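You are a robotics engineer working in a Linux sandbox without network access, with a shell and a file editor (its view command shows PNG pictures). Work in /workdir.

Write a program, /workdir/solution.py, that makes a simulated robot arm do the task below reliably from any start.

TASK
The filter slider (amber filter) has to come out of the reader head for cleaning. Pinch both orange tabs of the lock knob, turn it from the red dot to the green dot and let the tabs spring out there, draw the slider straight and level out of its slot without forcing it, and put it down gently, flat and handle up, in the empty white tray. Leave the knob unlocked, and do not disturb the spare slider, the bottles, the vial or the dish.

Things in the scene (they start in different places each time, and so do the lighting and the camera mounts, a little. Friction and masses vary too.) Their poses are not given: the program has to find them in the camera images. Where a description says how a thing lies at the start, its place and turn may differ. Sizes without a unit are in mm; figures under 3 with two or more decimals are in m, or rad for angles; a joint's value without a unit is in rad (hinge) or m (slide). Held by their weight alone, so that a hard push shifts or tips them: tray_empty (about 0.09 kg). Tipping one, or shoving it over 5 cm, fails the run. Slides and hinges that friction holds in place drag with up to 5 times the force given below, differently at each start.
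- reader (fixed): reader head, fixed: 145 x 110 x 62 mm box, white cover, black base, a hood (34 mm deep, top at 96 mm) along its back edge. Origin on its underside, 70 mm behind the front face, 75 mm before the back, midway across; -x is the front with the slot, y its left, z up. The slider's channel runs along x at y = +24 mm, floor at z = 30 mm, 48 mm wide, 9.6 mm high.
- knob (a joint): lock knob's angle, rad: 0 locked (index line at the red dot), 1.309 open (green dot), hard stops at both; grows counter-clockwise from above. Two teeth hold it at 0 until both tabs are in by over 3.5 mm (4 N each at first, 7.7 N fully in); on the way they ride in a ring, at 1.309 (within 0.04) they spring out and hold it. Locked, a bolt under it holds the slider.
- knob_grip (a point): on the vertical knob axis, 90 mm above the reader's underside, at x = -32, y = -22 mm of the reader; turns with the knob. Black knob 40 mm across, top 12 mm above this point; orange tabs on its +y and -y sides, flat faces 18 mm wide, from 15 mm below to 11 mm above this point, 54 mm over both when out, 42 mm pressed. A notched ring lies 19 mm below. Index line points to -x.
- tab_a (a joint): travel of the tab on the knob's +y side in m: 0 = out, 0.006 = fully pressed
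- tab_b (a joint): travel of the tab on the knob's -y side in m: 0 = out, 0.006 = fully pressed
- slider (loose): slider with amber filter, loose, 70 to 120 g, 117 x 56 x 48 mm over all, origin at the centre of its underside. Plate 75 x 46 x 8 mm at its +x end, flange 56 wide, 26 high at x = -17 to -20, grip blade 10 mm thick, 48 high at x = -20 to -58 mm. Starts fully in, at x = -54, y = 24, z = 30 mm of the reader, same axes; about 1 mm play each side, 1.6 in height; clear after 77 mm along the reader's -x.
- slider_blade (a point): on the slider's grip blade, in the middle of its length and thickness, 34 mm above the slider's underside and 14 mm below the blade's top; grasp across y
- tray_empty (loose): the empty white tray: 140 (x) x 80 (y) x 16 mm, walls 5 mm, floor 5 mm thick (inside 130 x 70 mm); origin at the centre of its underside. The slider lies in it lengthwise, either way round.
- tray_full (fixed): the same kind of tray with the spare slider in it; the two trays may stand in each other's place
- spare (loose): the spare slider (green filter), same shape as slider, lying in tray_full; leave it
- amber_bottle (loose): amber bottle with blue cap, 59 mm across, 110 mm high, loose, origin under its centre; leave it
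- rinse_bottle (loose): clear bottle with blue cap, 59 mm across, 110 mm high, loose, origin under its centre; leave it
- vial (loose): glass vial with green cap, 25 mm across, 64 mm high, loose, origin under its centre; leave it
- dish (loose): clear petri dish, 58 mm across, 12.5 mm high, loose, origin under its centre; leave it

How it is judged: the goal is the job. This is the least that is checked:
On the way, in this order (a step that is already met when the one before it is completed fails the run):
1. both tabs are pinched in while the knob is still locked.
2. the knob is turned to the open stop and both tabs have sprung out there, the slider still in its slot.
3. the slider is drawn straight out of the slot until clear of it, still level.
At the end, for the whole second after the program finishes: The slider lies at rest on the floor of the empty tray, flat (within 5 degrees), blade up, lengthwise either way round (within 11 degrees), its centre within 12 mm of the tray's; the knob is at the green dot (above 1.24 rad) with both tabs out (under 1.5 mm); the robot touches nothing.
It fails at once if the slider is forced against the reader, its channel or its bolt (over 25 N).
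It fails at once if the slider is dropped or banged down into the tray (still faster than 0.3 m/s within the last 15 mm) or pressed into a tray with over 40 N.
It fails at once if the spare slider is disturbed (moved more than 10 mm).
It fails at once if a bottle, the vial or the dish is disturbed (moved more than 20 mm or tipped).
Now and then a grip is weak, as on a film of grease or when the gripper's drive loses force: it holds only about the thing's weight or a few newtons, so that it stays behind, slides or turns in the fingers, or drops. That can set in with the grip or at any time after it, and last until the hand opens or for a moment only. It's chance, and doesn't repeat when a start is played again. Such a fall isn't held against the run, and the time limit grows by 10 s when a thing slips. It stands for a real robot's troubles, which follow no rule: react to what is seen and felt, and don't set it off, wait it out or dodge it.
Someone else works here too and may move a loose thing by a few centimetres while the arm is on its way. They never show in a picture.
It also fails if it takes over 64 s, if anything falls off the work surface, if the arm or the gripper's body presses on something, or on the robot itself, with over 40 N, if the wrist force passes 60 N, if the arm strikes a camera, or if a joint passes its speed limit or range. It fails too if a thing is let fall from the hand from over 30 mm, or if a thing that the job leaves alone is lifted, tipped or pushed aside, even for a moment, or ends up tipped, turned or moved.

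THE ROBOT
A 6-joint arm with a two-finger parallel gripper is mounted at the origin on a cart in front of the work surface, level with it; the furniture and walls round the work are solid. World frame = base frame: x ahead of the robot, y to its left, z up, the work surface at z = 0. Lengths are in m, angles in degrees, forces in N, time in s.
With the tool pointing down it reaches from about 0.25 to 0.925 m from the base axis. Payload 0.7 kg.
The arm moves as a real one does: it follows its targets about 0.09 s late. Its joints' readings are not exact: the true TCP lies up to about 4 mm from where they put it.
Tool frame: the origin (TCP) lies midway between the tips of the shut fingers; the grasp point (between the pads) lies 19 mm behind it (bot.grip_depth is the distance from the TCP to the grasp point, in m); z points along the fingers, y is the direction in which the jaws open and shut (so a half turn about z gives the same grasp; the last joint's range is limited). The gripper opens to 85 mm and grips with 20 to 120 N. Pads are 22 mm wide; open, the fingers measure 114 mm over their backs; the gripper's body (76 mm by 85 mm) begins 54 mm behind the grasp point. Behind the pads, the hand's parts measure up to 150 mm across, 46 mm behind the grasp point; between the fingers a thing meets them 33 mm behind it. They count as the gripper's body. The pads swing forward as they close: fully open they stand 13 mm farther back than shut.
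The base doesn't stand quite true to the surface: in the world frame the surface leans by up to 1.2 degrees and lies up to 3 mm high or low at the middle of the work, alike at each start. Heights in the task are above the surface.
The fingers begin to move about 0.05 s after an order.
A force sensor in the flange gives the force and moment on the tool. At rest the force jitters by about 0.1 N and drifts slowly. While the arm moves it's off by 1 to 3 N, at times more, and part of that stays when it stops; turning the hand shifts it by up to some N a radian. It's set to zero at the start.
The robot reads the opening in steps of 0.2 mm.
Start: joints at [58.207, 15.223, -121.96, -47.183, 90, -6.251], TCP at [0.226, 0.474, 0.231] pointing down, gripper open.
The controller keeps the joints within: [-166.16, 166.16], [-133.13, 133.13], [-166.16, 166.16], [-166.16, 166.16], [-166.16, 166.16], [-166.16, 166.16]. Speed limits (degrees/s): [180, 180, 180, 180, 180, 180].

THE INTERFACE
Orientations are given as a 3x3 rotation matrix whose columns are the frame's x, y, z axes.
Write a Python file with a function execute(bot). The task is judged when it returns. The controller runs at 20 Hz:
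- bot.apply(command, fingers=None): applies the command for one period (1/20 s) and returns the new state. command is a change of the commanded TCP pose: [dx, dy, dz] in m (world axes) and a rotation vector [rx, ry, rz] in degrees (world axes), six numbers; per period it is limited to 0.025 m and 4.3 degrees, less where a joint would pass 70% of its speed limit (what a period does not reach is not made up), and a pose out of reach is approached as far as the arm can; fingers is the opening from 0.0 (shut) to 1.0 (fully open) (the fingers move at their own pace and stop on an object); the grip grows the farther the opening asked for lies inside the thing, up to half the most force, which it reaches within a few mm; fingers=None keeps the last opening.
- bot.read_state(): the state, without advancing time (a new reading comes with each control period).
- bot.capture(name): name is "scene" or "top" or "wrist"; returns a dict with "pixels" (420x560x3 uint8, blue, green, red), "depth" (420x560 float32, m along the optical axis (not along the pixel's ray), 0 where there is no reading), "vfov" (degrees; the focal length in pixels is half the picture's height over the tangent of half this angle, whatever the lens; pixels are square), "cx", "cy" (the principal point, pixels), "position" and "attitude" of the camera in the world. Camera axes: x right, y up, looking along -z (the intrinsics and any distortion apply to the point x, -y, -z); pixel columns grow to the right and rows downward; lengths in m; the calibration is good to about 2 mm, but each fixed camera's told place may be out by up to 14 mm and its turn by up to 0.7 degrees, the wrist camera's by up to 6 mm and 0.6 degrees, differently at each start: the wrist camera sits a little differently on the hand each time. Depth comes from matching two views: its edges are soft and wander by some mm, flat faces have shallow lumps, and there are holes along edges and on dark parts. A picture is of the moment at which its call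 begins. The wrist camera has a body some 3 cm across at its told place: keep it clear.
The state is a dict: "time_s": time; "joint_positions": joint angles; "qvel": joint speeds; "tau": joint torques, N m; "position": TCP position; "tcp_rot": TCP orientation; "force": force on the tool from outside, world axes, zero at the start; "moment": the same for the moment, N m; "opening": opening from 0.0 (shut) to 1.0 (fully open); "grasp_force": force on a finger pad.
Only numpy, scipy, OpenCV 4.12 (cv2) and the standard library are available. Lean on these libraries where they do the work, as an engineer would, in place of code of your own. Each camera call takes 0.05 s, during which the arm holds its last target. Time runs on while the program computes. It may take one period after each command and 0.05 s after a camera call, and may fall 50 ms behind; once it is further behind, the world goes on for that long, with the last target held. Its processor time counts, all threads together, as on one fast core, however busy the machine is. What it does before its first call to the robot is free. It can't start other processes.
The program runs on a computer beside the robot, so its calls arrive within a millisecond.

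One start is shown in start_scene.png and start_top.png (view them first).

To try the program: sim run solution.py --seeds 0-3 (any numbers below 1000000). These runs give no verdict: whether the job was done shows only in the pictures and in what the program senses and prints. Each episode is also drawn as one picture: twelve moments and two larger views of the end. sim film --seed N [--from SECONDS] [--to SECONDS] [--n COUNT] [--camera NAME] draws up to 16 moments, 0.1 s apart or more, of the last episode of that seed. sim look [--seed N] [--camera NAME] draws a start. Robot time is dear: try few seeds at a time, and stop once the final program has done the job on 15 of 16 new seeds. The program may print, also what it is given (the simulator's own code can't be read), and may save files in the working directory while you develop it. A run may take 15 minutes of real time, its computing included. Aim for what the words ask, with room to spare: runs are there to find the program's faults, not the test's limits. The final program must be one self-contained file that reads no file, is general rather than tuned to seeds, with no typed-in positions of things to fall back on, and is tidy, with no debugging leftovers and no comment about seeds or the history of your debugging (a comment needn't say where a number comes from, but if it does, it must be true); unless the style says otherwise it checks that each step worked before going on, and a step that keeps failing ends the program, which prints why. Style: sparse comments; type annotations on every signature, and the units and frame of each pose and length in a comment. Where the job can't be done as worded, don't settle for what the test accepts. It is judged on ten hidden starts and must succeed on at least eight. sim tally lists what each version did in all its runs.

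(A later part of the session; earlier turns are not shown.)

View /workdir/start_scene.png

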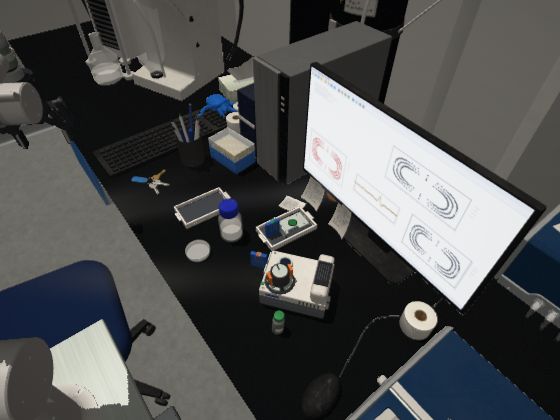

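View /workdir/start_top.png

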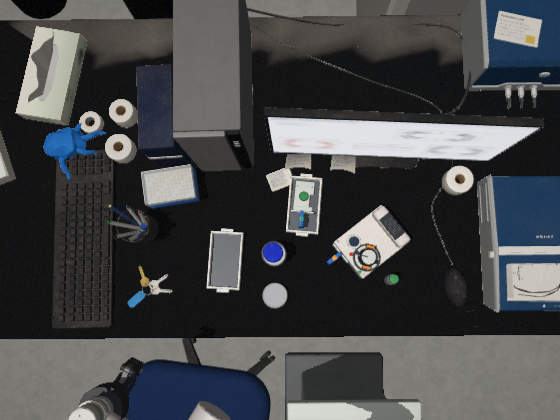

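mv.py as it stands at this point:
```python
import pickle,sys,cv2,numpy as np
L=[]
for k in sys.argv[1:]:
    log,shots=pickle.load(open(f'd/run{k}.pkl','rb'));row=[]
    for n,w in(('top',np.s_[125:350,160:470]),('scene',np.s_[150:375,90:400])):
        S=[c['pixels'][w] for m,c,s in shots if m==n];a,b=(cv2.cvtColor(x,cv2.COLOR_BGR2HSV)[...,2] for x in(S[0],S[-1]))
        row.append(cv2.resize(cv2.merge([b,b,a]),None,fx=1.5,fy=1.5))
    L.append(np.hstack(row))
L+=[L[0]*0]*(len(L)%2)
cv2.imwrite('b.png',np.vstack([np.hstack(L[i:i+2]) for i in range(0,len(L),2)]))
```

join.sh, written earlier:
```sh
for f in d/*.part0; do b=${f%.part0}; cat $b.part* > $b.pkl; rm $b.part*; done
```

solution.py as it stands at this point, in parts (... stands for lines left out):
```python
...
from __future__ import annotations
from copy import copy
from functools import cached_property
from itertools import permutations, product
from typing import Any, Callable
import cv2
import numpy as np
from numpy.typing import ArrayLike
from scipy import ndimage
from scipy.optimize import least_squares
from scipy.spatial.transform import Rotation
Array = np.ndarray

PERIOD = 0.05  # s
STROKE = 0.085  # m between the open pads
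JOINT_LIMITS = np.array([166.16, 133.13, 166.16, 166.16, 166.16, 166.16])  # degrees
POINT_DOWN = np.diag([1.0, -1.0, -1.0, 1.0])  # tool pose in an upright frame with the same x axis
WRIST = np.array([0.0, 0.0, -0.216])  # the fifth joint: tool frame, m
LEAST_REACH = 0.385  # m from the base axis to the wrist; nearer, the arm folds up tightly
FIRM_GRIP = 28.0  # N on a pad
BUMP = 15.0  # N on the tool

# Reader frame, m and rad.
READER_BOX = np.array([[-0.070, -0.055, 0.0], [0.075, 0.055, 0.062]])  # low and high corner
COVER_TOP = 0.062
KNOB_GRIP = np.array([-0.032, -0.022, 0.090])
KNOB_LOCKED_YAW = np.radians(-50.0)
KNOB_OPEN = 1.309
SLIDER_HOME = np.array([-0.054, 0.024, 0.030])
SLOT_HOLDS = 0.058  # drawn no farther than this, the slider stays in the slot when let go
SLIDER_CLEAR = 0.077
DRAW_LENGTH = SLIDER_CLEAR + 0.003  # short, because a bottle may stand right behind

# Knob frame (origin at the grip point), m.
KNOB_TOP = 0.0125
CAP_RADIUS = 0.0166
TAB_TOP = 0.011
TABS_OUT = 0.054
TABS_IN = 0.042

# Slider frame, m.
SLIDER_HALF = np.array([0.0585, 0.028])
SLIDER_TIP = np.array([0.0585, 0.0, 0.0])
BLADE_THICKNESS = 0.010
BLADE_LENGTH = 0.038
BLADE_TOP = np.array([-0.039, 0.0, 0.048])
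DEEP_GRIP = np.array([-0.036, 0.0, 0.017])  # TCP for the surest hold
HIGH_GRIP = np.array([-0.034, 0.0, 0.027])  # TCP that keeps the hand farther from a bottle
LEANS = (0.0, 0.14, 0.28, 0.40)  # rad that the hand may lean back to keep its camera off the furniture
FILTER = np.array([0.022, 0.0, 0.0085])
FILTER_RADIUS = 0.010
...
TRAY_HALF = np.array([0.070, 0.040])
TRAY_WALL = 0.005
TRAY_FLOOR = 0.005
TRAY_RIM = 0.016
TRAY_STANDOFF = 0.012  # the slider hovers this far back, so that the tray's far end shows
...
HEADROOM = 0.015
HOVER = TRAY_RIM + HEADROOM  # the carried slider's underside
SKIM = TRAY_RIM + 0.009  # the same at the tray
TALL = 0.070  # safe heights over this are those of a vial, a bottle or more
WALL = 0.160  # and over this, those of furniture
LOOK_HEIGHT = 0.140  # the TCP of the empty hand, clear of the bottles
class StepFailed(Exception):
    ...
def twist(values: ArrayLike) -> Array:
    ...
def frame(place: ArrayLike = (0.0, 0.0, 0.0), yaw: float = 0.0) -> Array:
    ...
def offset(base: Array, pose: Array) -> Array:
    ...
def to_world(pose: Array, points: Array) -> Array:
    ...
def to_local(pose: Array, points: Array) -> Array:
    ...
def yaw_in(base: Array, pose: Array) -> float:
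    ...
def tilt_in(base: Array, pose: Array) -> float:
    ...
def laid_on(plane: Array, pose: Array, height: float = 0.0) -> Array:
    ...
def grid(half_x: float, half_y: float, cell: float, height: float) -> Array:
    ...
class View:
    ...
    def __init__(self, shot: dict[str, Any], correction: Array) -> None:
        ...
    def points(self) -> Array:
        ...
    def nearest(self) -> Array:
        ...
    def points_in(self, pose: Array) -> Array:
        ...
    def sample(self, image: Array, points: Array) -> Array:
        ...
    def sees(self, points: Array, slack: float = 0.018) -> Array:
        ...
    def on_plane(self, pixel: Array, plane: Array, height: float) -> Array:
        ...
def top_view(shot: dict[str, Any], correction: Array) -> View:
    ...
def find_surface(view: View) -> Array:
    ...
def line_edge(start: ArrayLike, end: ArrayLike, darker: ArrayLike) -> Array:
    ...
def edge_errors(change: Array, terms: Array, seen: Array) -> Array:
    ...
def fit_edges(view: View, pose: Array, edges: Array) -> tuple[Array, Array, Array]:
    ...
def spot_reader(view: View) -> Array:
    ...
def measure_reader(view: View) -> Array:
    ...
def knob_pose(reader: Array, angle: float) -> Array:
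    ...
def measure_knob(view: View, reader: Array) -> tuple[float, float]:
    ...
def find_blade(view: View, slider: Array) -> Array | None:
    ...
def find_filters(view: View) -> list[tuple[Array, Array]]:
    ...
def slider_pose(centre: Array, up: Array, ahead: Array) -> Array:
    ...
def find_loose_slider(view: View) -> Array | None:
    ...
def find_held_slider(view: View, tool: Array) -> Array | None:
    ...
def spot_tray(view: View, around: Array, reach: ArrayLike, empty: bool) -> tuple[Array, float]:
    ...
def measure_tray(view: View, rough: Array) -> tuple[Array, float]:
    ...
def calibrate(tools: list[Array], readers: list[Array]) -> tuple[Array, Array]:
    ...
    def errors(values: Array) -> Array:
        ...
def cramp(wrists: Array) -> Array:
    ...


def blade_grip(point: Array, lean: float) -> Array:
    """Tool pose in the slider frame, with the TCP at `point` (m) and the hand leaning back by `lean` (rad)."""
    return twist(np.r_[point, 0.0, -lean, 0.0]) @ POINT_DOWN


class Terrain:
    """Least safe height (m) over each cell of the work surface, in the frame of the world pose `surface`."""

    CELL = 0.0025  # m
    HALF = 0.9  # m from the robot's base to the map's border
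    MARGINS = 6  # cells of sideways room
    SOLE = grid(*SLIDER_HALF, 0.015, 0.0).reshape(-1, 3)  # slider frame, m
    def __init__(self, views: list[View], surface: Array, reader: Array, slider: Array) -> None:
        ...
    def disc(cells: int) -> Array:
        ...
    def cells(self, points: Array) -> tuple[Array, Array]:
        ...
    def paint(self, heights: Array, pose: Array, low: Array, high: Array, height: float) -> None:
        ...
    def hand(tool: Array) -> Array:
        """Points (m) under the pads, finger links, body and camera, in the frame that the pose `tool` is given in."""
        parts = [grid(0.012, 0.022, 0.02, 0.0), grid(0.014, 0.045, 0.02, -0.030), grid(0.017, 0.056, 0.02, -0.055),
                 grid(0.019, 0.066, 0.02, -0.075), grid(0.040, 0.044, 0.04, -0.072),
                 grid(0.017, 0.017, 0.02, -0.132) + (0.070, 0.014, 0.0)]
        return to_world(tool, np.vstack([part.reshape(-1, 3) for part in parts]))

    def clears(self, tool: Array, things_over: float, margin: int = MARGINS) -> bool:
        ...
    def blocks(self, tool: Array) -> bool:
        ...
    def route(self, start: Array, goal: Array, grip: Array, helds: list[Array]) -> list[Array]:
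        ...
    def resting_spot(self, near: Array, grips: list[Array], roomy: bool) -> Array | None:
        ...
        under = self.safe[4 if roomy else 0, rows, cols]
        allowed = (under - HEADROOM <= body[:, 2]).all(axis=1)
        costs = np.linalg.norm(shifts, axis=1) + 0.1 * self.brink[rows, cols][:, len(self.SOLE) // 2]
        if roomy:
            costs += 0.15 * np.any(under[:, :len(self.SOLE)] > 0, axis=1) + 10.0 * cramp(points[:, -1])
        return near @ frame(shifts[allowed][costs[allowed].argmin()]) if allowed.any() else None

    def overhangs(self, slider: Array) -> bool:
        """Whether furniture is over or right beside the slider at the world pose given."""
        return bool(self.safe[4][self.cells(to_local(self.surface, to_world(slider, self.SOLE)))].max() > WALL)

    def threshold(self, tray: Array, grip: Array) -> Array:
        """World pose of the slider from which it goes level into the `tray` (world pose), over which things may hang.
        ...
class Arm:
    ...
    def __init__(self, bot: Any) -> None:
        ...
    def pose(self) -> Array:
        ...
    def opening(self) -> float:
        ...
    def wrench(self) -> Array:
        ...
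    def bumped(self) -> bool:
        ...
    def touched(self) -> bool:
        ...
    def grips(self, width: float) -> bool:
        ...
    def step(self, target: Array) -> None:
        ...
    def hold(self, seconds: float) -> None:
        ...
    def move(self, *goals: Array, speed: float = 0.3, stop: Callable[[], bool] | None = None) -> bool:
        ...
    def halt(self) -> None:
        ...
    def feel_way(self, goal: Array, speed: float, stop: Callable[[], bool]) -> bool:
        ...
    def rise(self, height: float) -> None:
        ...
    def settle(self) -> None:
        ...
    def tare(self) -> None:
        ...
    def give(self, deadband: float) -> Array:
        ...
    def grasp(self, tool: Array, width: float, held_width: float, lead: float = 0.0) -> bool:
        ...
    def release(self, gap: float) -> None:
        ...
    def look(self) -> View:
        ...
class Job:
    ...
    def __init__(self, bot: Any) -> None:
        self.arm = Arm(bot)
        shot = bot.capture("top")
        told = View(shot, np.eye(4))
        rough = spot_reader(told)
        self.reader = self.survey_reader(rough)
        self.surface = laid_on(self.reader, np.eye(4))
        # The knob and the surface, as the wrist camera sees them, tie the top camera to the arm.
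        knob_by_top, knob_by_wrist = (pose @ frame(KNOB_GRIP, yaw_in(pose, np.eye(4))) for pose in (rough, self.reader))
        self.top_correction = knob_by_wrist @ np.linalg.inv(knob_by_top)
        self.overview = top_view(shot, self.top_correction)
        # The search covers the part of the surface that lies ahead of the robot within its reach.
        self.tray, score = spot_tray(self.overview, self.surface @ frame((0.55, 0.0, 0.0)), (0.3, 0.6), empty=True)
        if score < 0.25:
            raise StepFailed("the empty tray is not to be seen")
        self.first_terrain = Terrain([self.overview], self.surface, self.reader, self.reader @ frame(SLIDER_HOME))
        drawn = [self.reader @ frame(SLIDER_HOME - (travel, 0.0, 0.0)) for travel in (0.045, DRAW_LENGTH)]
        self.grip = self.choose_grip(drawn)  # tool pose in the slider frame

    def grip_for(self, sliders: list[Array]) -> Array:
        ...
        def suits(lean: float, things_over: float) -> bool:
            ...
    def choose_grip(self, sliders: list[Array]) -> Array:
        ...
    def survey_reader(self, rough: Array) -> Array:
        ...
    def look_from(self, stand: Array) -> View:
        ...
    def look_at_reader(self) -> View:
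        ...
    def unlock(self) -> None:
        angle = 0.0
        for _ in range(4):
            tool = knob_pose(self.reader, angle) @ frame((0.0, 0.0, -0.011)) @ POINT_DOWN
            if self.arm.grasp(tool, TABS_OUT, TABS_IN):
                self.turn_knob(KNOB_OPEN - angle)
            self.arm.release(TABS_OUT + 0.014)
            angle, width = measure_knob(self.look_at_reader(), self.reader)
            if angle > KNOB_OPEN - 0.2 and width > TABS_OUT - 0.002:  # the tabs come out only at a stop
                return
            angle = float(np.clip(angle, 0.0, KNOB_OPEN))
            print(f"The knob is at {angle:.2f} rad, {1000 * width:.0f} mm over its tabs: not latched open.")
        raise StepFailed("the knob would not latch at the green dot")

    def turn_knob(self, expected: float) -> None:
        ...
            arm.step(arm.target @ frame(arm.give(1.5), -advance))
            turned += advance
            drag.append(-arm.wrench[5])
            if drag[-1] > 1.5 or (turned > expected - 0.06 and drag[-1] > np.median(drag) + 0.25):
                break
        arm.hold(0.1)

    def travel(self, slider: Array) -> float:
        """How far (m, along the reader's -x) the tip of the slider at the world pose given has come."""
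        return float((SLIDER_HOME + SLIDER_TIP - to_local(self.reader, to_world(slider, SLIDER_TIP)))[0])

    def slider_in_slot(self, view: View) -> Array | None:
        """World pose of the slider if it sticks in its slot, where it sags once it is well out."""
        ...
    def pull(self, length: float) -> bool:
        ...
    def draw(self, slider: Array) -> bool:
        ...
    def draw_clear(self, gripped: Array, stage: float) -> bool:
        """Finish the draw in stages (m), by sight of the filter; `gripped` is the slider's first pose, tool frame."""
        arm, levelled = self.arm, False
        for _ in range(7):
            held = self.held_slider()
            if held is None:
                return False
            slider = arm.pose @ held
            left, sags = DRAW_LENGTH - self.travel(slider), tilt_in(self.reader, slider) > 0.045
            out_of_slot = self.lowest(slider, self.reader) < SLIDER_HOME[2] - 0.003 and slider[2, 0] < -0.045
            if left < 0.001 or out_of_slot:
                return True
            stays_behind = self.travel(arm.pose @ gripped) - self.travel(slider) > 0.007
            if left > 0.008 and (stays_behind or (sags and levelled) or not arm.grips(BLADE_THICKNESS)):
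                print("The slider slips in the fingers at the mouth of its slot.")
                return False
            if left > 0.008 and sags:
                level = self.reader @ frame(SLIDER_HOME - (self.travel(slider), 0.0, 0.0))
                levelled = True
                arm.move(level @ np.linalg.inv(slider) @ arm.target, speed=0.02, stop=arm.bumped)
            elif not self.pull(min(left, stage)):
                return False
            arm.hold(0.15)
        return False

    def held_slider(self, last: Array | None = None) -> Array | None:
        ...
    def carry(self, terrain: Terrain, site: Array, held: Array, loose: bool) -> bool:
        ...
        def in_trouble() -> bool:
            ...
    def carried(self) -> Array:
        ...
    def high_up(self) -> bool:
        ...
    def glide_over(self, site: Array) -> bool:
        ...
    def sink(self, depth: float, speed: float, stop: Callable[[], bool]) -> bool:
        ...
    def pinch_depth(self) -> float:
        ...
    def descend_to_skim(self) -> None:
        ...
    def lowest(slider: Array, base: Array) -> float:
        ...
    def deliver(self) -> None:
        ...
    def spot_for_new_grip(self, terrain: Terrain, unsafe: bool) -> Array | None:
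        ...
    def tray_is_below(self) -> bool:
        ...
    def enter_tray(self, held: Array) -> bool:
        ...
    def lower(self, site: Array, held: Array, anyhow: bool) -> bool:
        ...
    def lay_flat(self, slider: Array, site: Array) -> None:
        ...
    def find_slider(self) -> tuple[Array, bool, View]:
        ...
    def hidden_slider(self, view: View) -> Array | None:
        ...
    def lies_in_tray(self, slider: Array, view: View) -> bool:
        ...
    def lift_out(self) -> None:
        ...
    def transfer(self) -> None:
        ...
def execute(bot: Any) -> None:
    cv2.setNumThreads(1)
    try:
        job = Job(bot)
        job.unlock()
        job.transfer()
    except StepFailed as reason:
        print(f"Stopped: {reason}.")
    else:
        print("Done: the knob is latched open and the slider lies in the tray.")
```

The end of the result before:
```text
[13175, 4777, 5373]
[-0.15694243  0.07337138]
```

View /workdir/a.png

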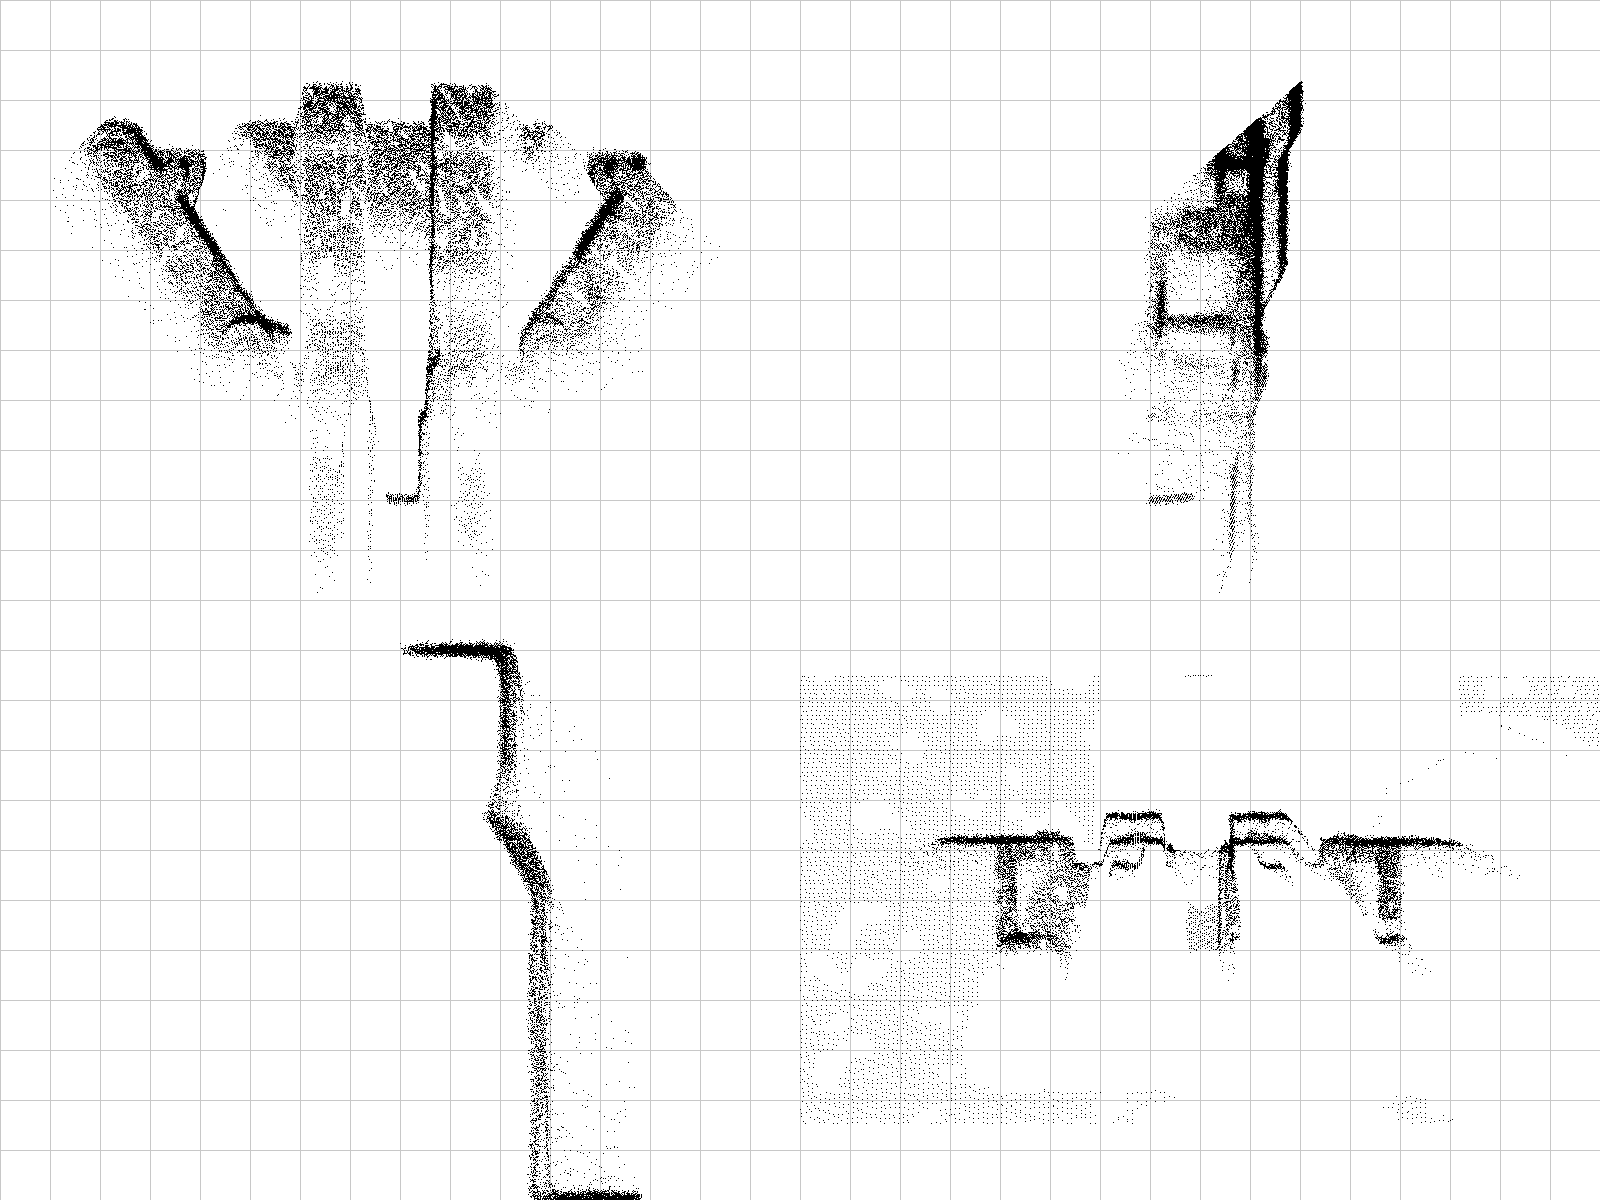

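```bash
cd /workdir; cp solution.py v2sol.py; python3 - <<'E'
s=open('solution.py').read()
def rep(a,b):
    global s
    assert s.count(a)==1,(s.count(a),a); s=s.replace(a,b)
def cut(a,b,new):
    global s
    i=s.index(a);j=s.index(b,i);s=s[:i]+new+s[j:]
rep("FIRM_GRIP =",'''# The hand shut on the blade, as boxes in the tool frame: half x, half y, start behind the TCP, m.
HAND_PARTS = ((0.0115, 0.019, 0.0), (0.0135, 0.039, 0.045), (0.0135, 0.048, 0.056), (0.0195, 0.020, 0.058),
              (0.0135, 0.056, 0.066), (0.0135, 0.064, 0.075), (0.038, 0.043, 0.073))
FIRM_GRIP =''')
rep("DRAW_LENGTH = SLIDER_CLEAR + 0.003  # short, because a bottle may stand right behind","DRAW_LENGTH = SLIDER_CLEAR + 0.003\nTIGHT_DRAW_LENGTH = SLIDER_CLEAR + 0.0015  # when something stands right behind")
rep("LEANS =","TIP_GRIP = np.array([-0.032, 0.0, 0.036])  # TCP that lifts the finger links over a bottle's cap\nLEANS =")
rep("BLADE_THICKNESS = 0.010\n","FLANGE_BACK = -0.020\nBLADE_THICKNESS = 0.010\n")
cut("        parts = [grid","        return to_world(tool",'''        parts = [grid(half_x + 0.001, half_y + 0.004, 0.02, -start) for half_x, half_y, start in HAND_PARTS]
        parts.append(grid(0.017, 0.017, 0.02, -0.132) + (0.070, 0.014, 0.0))
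''')
rep('''class Terrain:''','''def things_before(view: View, reader: Array) -> Array:
    """Points (m, frame of the slider at home) on the things that stand in front of the reader (world pose)."""
    points = view.points_in(reader @ frame(SLIDER_HOME))[view.depth - view.nearest < 0.006]
    x, y, z = points.T
    is_blade = (x > -SLIDER_HALF[0] - 0.006) & (np.abs(y) < BLADE_THICKNESS + 0.002)
    return points[(x < FLANGE_BACK - 0.006) & (x > -0.22) & (np.abs(y) < 0.09) & (z > -0.008) & (z < 0.09) & ~is_blade]


def draw_room(things: Array, grip: Array, length: float) -> float:
    """Least gap (m, negative for overlap) between `things` and what slider and hand sweep in a draw of `length` (m).

    `things` (m) and the tool pose `grip` are in the frame of the slider at home.
    """
    strays = 8  # points that may be noise
    if len(things) <= strays:
        return np.inf
    gaps = [np.maximum.reduce([back - length - things[:, 0], np.abs(things[:, 1]) - half_y, -things[:, 2]])
            for back, half_y in ((-SLIDER_HALF[0], BLADE_THICKNESS / 2), (FLANGE_BACK, SLIDER_HALF[1]))]
    for travel in np.linspace(0.0, length, 7):
        x, y, z = to_local(grip, things + (travel, 0.0, 0.0)).T
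        gaps += [np.maximum.reduce([np.abs(x) - half_x, np.abs(y) - half_y, z + start])
                 for half_x, half_y, start in HAND_PARTS]
    return float(np.partition(np.min(gaps, axis=0), strays)[strays])


class Terrain:''')
rep('''        drawn = [self.reader @ frame(SLIDER_HOME - (travel, 0.0, 0.0)) for travel in (0.045, DRAW_LENGTH)]
        self.grip = self.choose_grip(drawn)  # tool pose in the slider frame
''','''        drawn = [self.reader @ frame(SLIDER_HOME - (travel, 0.0, 0.0)) for travel in (0.045, DRAW_LENGTH)]
        self.grip = self.choose_grip(drawn)  # tool pose in the slider frame
        self.draw_length = DRAW_LENGTH  # m along the reader's -x
''')
rep("left, sags = DRAW_LENGTH -","left, sags = self.draw_length -")
rep("if left < 0.001 or out_of_slot","if left < 0.0006 or out_of_slot")
rep("KNOB_OPEN - 0.2 and","KNOB_OPEN - 0.3 and")
rep('''    def overhangs(''','''    def highest(self, points: Array) -> float:
        """Greatest safe height (m) at or right beside the world `points` (m)."""
        return float(self.safe[4][self.cells(to_local(self.surface, points))].max())

    def overhangs(''')
rep("return bool(self.safe[4][self.cells(to_local(self.surface, to_world(slider, self.SOLE)))].max() > WALL)","return self.highest(to_world(slider, self.SOLE)) > WALL")
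rep('''    def travel(''','''    def plan_draw(self) -> None:
        """If things stand near the slider's way out, measure them and fit the grip and the draw to the room left."""
        way_out = grid(0.050, 0.065, 0.01, 0.0) + (-0.150, SLIDER_HOME[1], 0.0)  # reader frame, m
        if self.first_terrain.highest(to_world(self.reader, way_out)) < SKIM + HEADROOM:
            return
        self.arm.gap = STROKE
        view = self.look_from(self.reader @ frame((-0.165, SLIDER_HOME[1] + 0.005, LOOK_HEIGHT + 0.030)))
        things = things_before(view, self.reader)
        grips = [self.grip, blade_grip(HIGH_GRIP, 0.0), blade_grip(TIP_GRIP, 0.0)]
        rooms = [draw_room(things, grip, DRAW_LENGTH) for grip in grips]
        enough = min(0.005, max(rooms) - 0.001)
        self.grip = next(grip for grip, room in zip(grips, rooms) if room >= enough)
        if max(rooms) < 0.004:
            self.draw_length = TIGHT_DRAW_LENGTH
        overlap = -draw_room(things, self.grip, SLIDER_CLEAR)
        if overlap > 0.002:  # m, about what the wrist camera can resolve
            raise StepFailed(f"something that must be left alone stands {1000 * overlap:.0f} mm inside the slider's "
                             "way out; the knob is unlocked and the slider is still in its slot")

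    def travel(''')
rep("        job.transfer()","        job.plan_draw()\n        job.transfer()")
open('solution.py','w').write(s)
E
awk 'length>120' solution.py; echo "_spy('draw_room',lambda r,t,g,l:(len(t),g[2,3],l,round(r*1e3,1)))" >> dbg.py; cat solution.py dbg.py h.py > dev.py; sim run dev.py --seeds 202,204,208,215,6,18,21,23 | grep -v "drawn\|tray (\|printed\|calibr\|peaks"; sh join.sh; python3 mv.py 9446 1806 7650 0915 8408 4866
```

View /workdir/b.png

```text
seed 202: ran (37.21 s, 0.61 s of it while the program computed)
       grip [-0.034  0.     0.027  0.     0.     0.   ] [0.51   0.2825 0.0003]
       measure_knob [1.2654 0.0538]
       draw_room (550, np.float64(0.027), 0.08, -2.1)
       draw_room (550, np.float64(0.027), 0.08, -2.1)
       draw_room (550, np.float64(0.036), 0.08, -2.1)
       draw_room (550, np.float64(0.027), 0.077, -0.2)
       final [ 0.0023  0.0003  0.0043 -0.     -0.0051  0.0045]
    Done: the knob is latched open and the slider lies in the tray.
    log 8408
seed 204: ran (18.9 s, 0.4 s of it while the program computed)
       grip [-0.034  0.     0.027  0.     0.     0.   ] [0.6076 0.2625 0.0011]
       measure_knob [1.2043 0.0542]
       draw_room (3576, np.float64(0.027), 0.08, -11.2)
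       draw_room (3576, np.float64(0.027), 0.08, -11.2)
       draw_room (3576, np.float64(0.036), 0.08, -11.1)
       draw_room (3576, np.float64(0.027), 0.077, -11.2)
    Stopped: something that must be left alone stands 11 mm inside the slider's way out; the knob is unlocked and the slider is still in its slot.
    log 1779
seed 208: ran (18.96 s, 0.41 s of it while the program computed)
       grip [-0.036  0.     0.017  0.     0.     0.   ] [0.4801 0.2825 0.0069]
       measure_knob [1.2915 0.0538]
       draw_room (605, np.float64(0.017), 0.08, -3.5)
       draw_room (605, np.float64(0.027), 0.08, -3.5)
       draw_room (605, np.float64(0.036), 0.08, -3.5)
       draw_room (605, np.float64(0.017), 0.077, -2.7)
    Stopped: something that must be left alone stands 3 mm inside the slider's way out; the knob is unlocked and the slider is still in its slot.
    log 4866
seed 215: ran (19.06 s, 0.41 s of it while the program computed)
       grip [-0.034  0.     0.027  0.     0.     0.   ] [0.4076 0.2525 0.0029]
       measure_knob [1.2566 0.054 ]
       draw_room (3993, np.float64(0.027), 0.08, -7.0)
       draw_room (3993, np.float64(0.027), 0.08, -7.0)
       draw_room (3993, np.float64(0.036), 0.08, -2.7)
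       draw_room (3993, np.float64(0.036), 0.077, -2.1)
    Stopped: something that must be left alone stands 2 mm inside the slider's way out; the knob is unlocked and the slider is still in its slot.
    log 9369
seed 6: ran (36.4 s, 0.5 s of it while the program computed)
       grip [-0.034  0.     0.027  0.     0.     0.   ] [0.4476 0.25   0.0065]
       measure_knob [1.3177 0.0542]
       draw_room (4326, np.float64(0.027), 0.08, 3.4)
       draw_room (4326, np.float64(0.027), 0.08, 3.4)
       draw_room (4326, np.float64(0.036), 0.08, 3.4)
       draw_room (4326, np.float64(0.027), 0.077, 6.4)
       final [ 0.0014 -0.0002  0.0045  0.0006  0.      0.0201]
    Done: the knob is latched open and the slider lies in the tray.
    log 9446
seed 18: ran (37.23 s, 0.62 s of it while the program computed)
       grip [-0.034  0.     0.027  0.     0.     0.   ] [0.5676 0.265  0.0066]
       measure_knob [1.2915 0.054 ]
       draw_room (3500, np.float64(0.027), 0.08, 3.3)
       draw_room (3500, np.float64(0.027), 0.08, 3.3)
       draw_room (3500, np.float64(0.036), 0.08, 5.5)
       draw_room (3500, np.float64(0.036), 0.077, 7.2)
       final [ 0.0007 -0.      0.0044 -0.0034  0.0005  0.0009]
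    Done: the knob is latched open and the slider lies in the tray.
    log 1806
seed 21: ran (36.28 s, 0.63 s of it while the program computed)
       grip [-0.034  0.     0.027  0.     0.     0.   ] [0.4576 0.37   0.0046]
       measure_knob [1.2741 0.054 ]
       draw_room (3910, np.float64(0.027), 0.08, 7.8)
       draw_room (3910, np.float64(0.027), 0.08, 7.8)
       draw_room (3910, np.float64(0.036), 0.08, 7.8)
       draw_room (3910, np.float64(0.027), 0.077, 10.8)
       final [ 0.0015 -0.0001  0.0044 -0.0002  0.0001  0.0093]
    Done: the knob is latched open and the slider lies in the tray.
    log 7650
seed 23: ran (36.77 s, 0.72 s of it while the program computed)
       grip [-0.034  0.     0.027  0.     0.     0.   ] [0.5976 0.1725 0.0077]
       measure_knob [1.309  0.0542]
       draw_room (3890, np.float64(0.027), 0.08, 5.0)
       draw_room (3890, np.float64(0.027), 0.08, 5.0)
       draw_room (3890, np.float64(0.036), 0.08, 7.3)
       draw_room (3890, np.float64(0.027), 0.077, 7.4)
       final [ 0.0013 -0.0009  0.0044 -0.0015 -0.0023  0.0027]
    Done: the knob is latched open and the slider lies in the tray.
    log 0915
8 run
```

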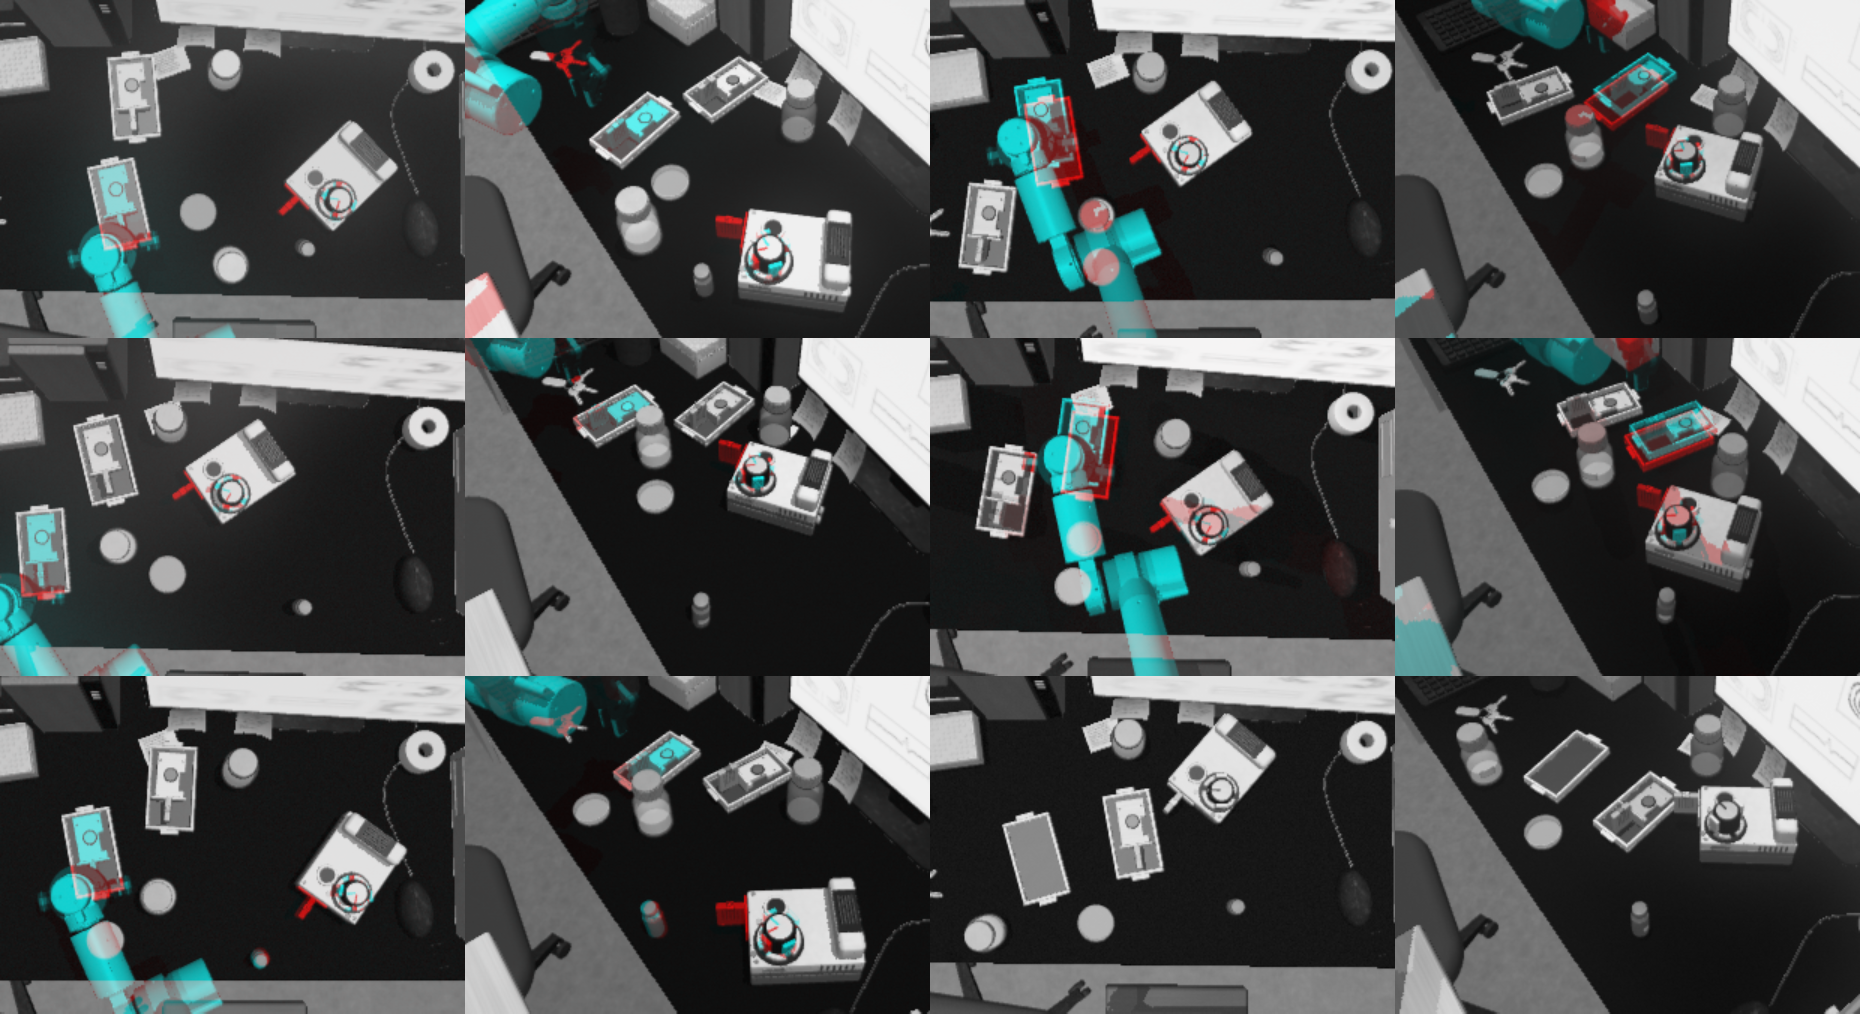

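```bash
cd /workdir; python3 - <<'E'
s=open('solution.py').read()
def rep(a,b):
    global s
    assert s.count(a)==1,(s.count(a),a); s=s.replace(a,b)
rep("draw_room(things, self.grip, SLIDER_CLEAR)","draw_room(things, self.grip, self.draw_length)")
rep("if overlap > 0.002:  # m, about what the wrist camera can resolve","if overlap > 0.001:  # m, about the wrist camera's depth noise")
open('solution.py','w').write(s)
E
python3 -m pyflakes solution.py; sim run solution.py --seeds 300-307 | grep -v "printed:\|drawn"; sim run solution.py --seeds 308-315 | grep -v "printed:\|drawn"; cat > fin.py <<'E'
import cv2,glob,numpy as np,sys
A=[];B=[];s0=int(sys.argv[1])
for s in range(s0,s0+16):
    im=cv2.imread(sorted(glob.glob(f'pics/film_*_{s}.png'))[-1])
    a,b=(cv2.resize(x[70:210,50:230].max(2),None,fx=2.6,fy=2.6,interpolation=cv2.INTER_CUBIC) for x in(im[:225,:300],im[450:675,900:]))
    B.append(cv2.putText(cv2.merge([b,b,a]),str(s),(5,350),0,.7,(0,255,255),2))
    A.append(cv2.putText(np.hstack([im[675:975,190:400],im[780:1080,830:1090]]),str(s),(5,290),0,.7,(0,255,255),2))
for n,L in(('a',A),('b',B)):cv2.imwrite(n+'.png',np.vstack([np.hstack(L[i:i+4]) for i in range(0,16,4)]))
E
python3 fin.py 300
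```

View /workdir/a.png

View /workdir/b.png

```text
seed 300: ran (40.95 s, 0.6 s of it while the program computed)
  peaks (forces smoothed over 0.04 s; joint_speed as a share of its limit): {'wrist_N': 22.6, 'joint_speed': 0.42}; upsets: ['tray_empty was moved 15 mm at 1.0 s']
    The slider slips in the fingers while in its slot.
    Done: the knob is latched open and the slider lies in the tray.
seed 301: ran (35.28 s, 0.58 s of it while the program computed)
  peaks (forces smoothed over 0.04 s; joint_speed as a share of its limit): {'wrist_N': 14.68, 'joint_speed': 0.48}; upsets: ['tray_empty was moved 23 mm at 1.1 s']
    Done: the knob is latched open and the slider lies in the tray.
seed 302: ran (43.76 s, 0.56 s of it while the program computed)
  peaks (forces smoothed over 0.04 s; joint_speed as a share of its limit): {'wrist_N': 25.22, 'joint_speed': 0.42}; upsets: ['tray_empty was moved 35 mm at 3.8 s']
    The slider slips in the fingers at the mouth of its slot.
    Done: the knob is latched open and the slider lies in the tray.
seed 303: ran (34.57 s, 0.52 s of it while the program computed)
  peaks (forces smoothed over 0.04 s; joint_speed as a share of its limit): {'wrist_N': 24.12, 'joint_speed': 0.42}
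    Done: the knob is latched open and the slider lies in the tray.
seed 304: ran (32.52 s, 0.47 s of it while the program computed)
  peaks (forces smoothed over 0.04 s; joint_speed as a share of its limit): {'wrist_N': 23.57, 'joint_speed': 0.42}
    Done: the knob is latched open and the slider lies in the tray.
seed 305: ran (39.39 s, 0.54 s of it while the program computed)
  peaks (forces smoothed over 0.04 s; joint_speed as a share of its limit): {'wrist_N': 25.39, 'joint_speed': 0.42}; upsets: ['tray_empty was moved 32 mm at 0.6 s']
    Done: the knob is latched open and the slider lies in the tray.
seed 306: ran (35.73 s, 0.57 s of it while the program computed)
  peaks (forces smoothed over 0.04 s; joint_speed as a share of its limit): {'wrist_N': 14.22, 'joint_speed': 0.42}; upsets: ['tray_empty was moved 31 mm at 1.4 s']
    Done: the knob is latched open and the slider lies in the tray.
seed 307: ran (35.07 s, 0.52 s of it while the program computed)
  peaks (forces smoothed over 0.04 s; joint_speed as a share of its limit): {'wrist_N': 28.05, 'joint_speed': 0.42}
    Done: the knob is latched open and the slider lies in the tray.
8 run
seed 308: ran (19.04 s, 0.39 s of it while the program computed)
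  peaks (forces smoothed over 0.04 s; joint_speed as a share of its limit): {'wrist_N': 15.67, 'joint_speed': 0.43}; upsets: ['tray_empty was moved 21 mm at 1.1 s']
    Stopped: something that must be left alone stands 10 mm inside the slider's way out; the knob is unlocked and the slider is still in its slot.
seed 309: ran (34.84 s, 0.54 s of it while the program computed)
  peaks (forces smoothed over 0.04 s; joint_speed as a share of its limit): {'wrist_N': 23.09, 'joint_speed': 0.42}
    Done: the knob is latched open and the slider lies in the tray.
seed 310: ran (35.51 s, 0.56 s of it while the program computed)
  peaks (forces smoothed over 0.04 s; joint_speed as a share of its limit): {'wrist_N': 15.17, 'joint_speed': 0.42}
    Done: the knob is latched open and the slider lies in the tray.
seed 311: ran (51.01 s, 0.56 s of it while the program computed)
  peaks (forces smoothed over 0.04 s; joint_speed as a share of its limit): {'wrist_N': 31.06, 'joint_speed': 0.42}
    The hand must lean farther back to reach the tray.
    Done: the knob is latched open and the slider lies in the tray.
seed 312: ran (18.75 s, 0.4 s of it while the program computed)
  peaks (forces smoothed over 0.04 s; joint_speed as a share of its limit): {'wrist_N': 13.31, 'joint_speed': 0.41}
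    Stopped: something that must be left alone stands 11 mm inside the slider's way out; the knob is unlocked and the slider is still in its slot.
seed 313: ran (38.46 s, 0.56 s of it while the program computed)
  peaks (forces smoothed over 0.04 s; joint_speed as a share of its limit): {'wrist_N': 12.52, 'joint_speed': 0.42}; upsets: ['tray_empty was moved 16 mm at 0.9 s']
    Done: the knob is latched open and the slider lies in the tray.
seed 314: ran (33.35 s, 0.6 s of it while the program computed)
  peaks (forces smoothed over 0.04 s; joint_speed as a share of its limit): {'wrist_N': 14.0, 'joint_speed': 0.42}; upsets: ['tray_empty was moved 18 mm at 4.4 s']
    Done: the knob is latched open and the slider lies in the tray.
seed 315: ran (36.17 s, 0.47 s of it while the program computed)
  peaks (forces smoothed over 0.04 s; joint_speed as a share of its limit): {'wrist_N': 24.01, 'joint_speed': 0.42}
    Done: the knob is latched open and the slider lies in the tray.
8 run
```

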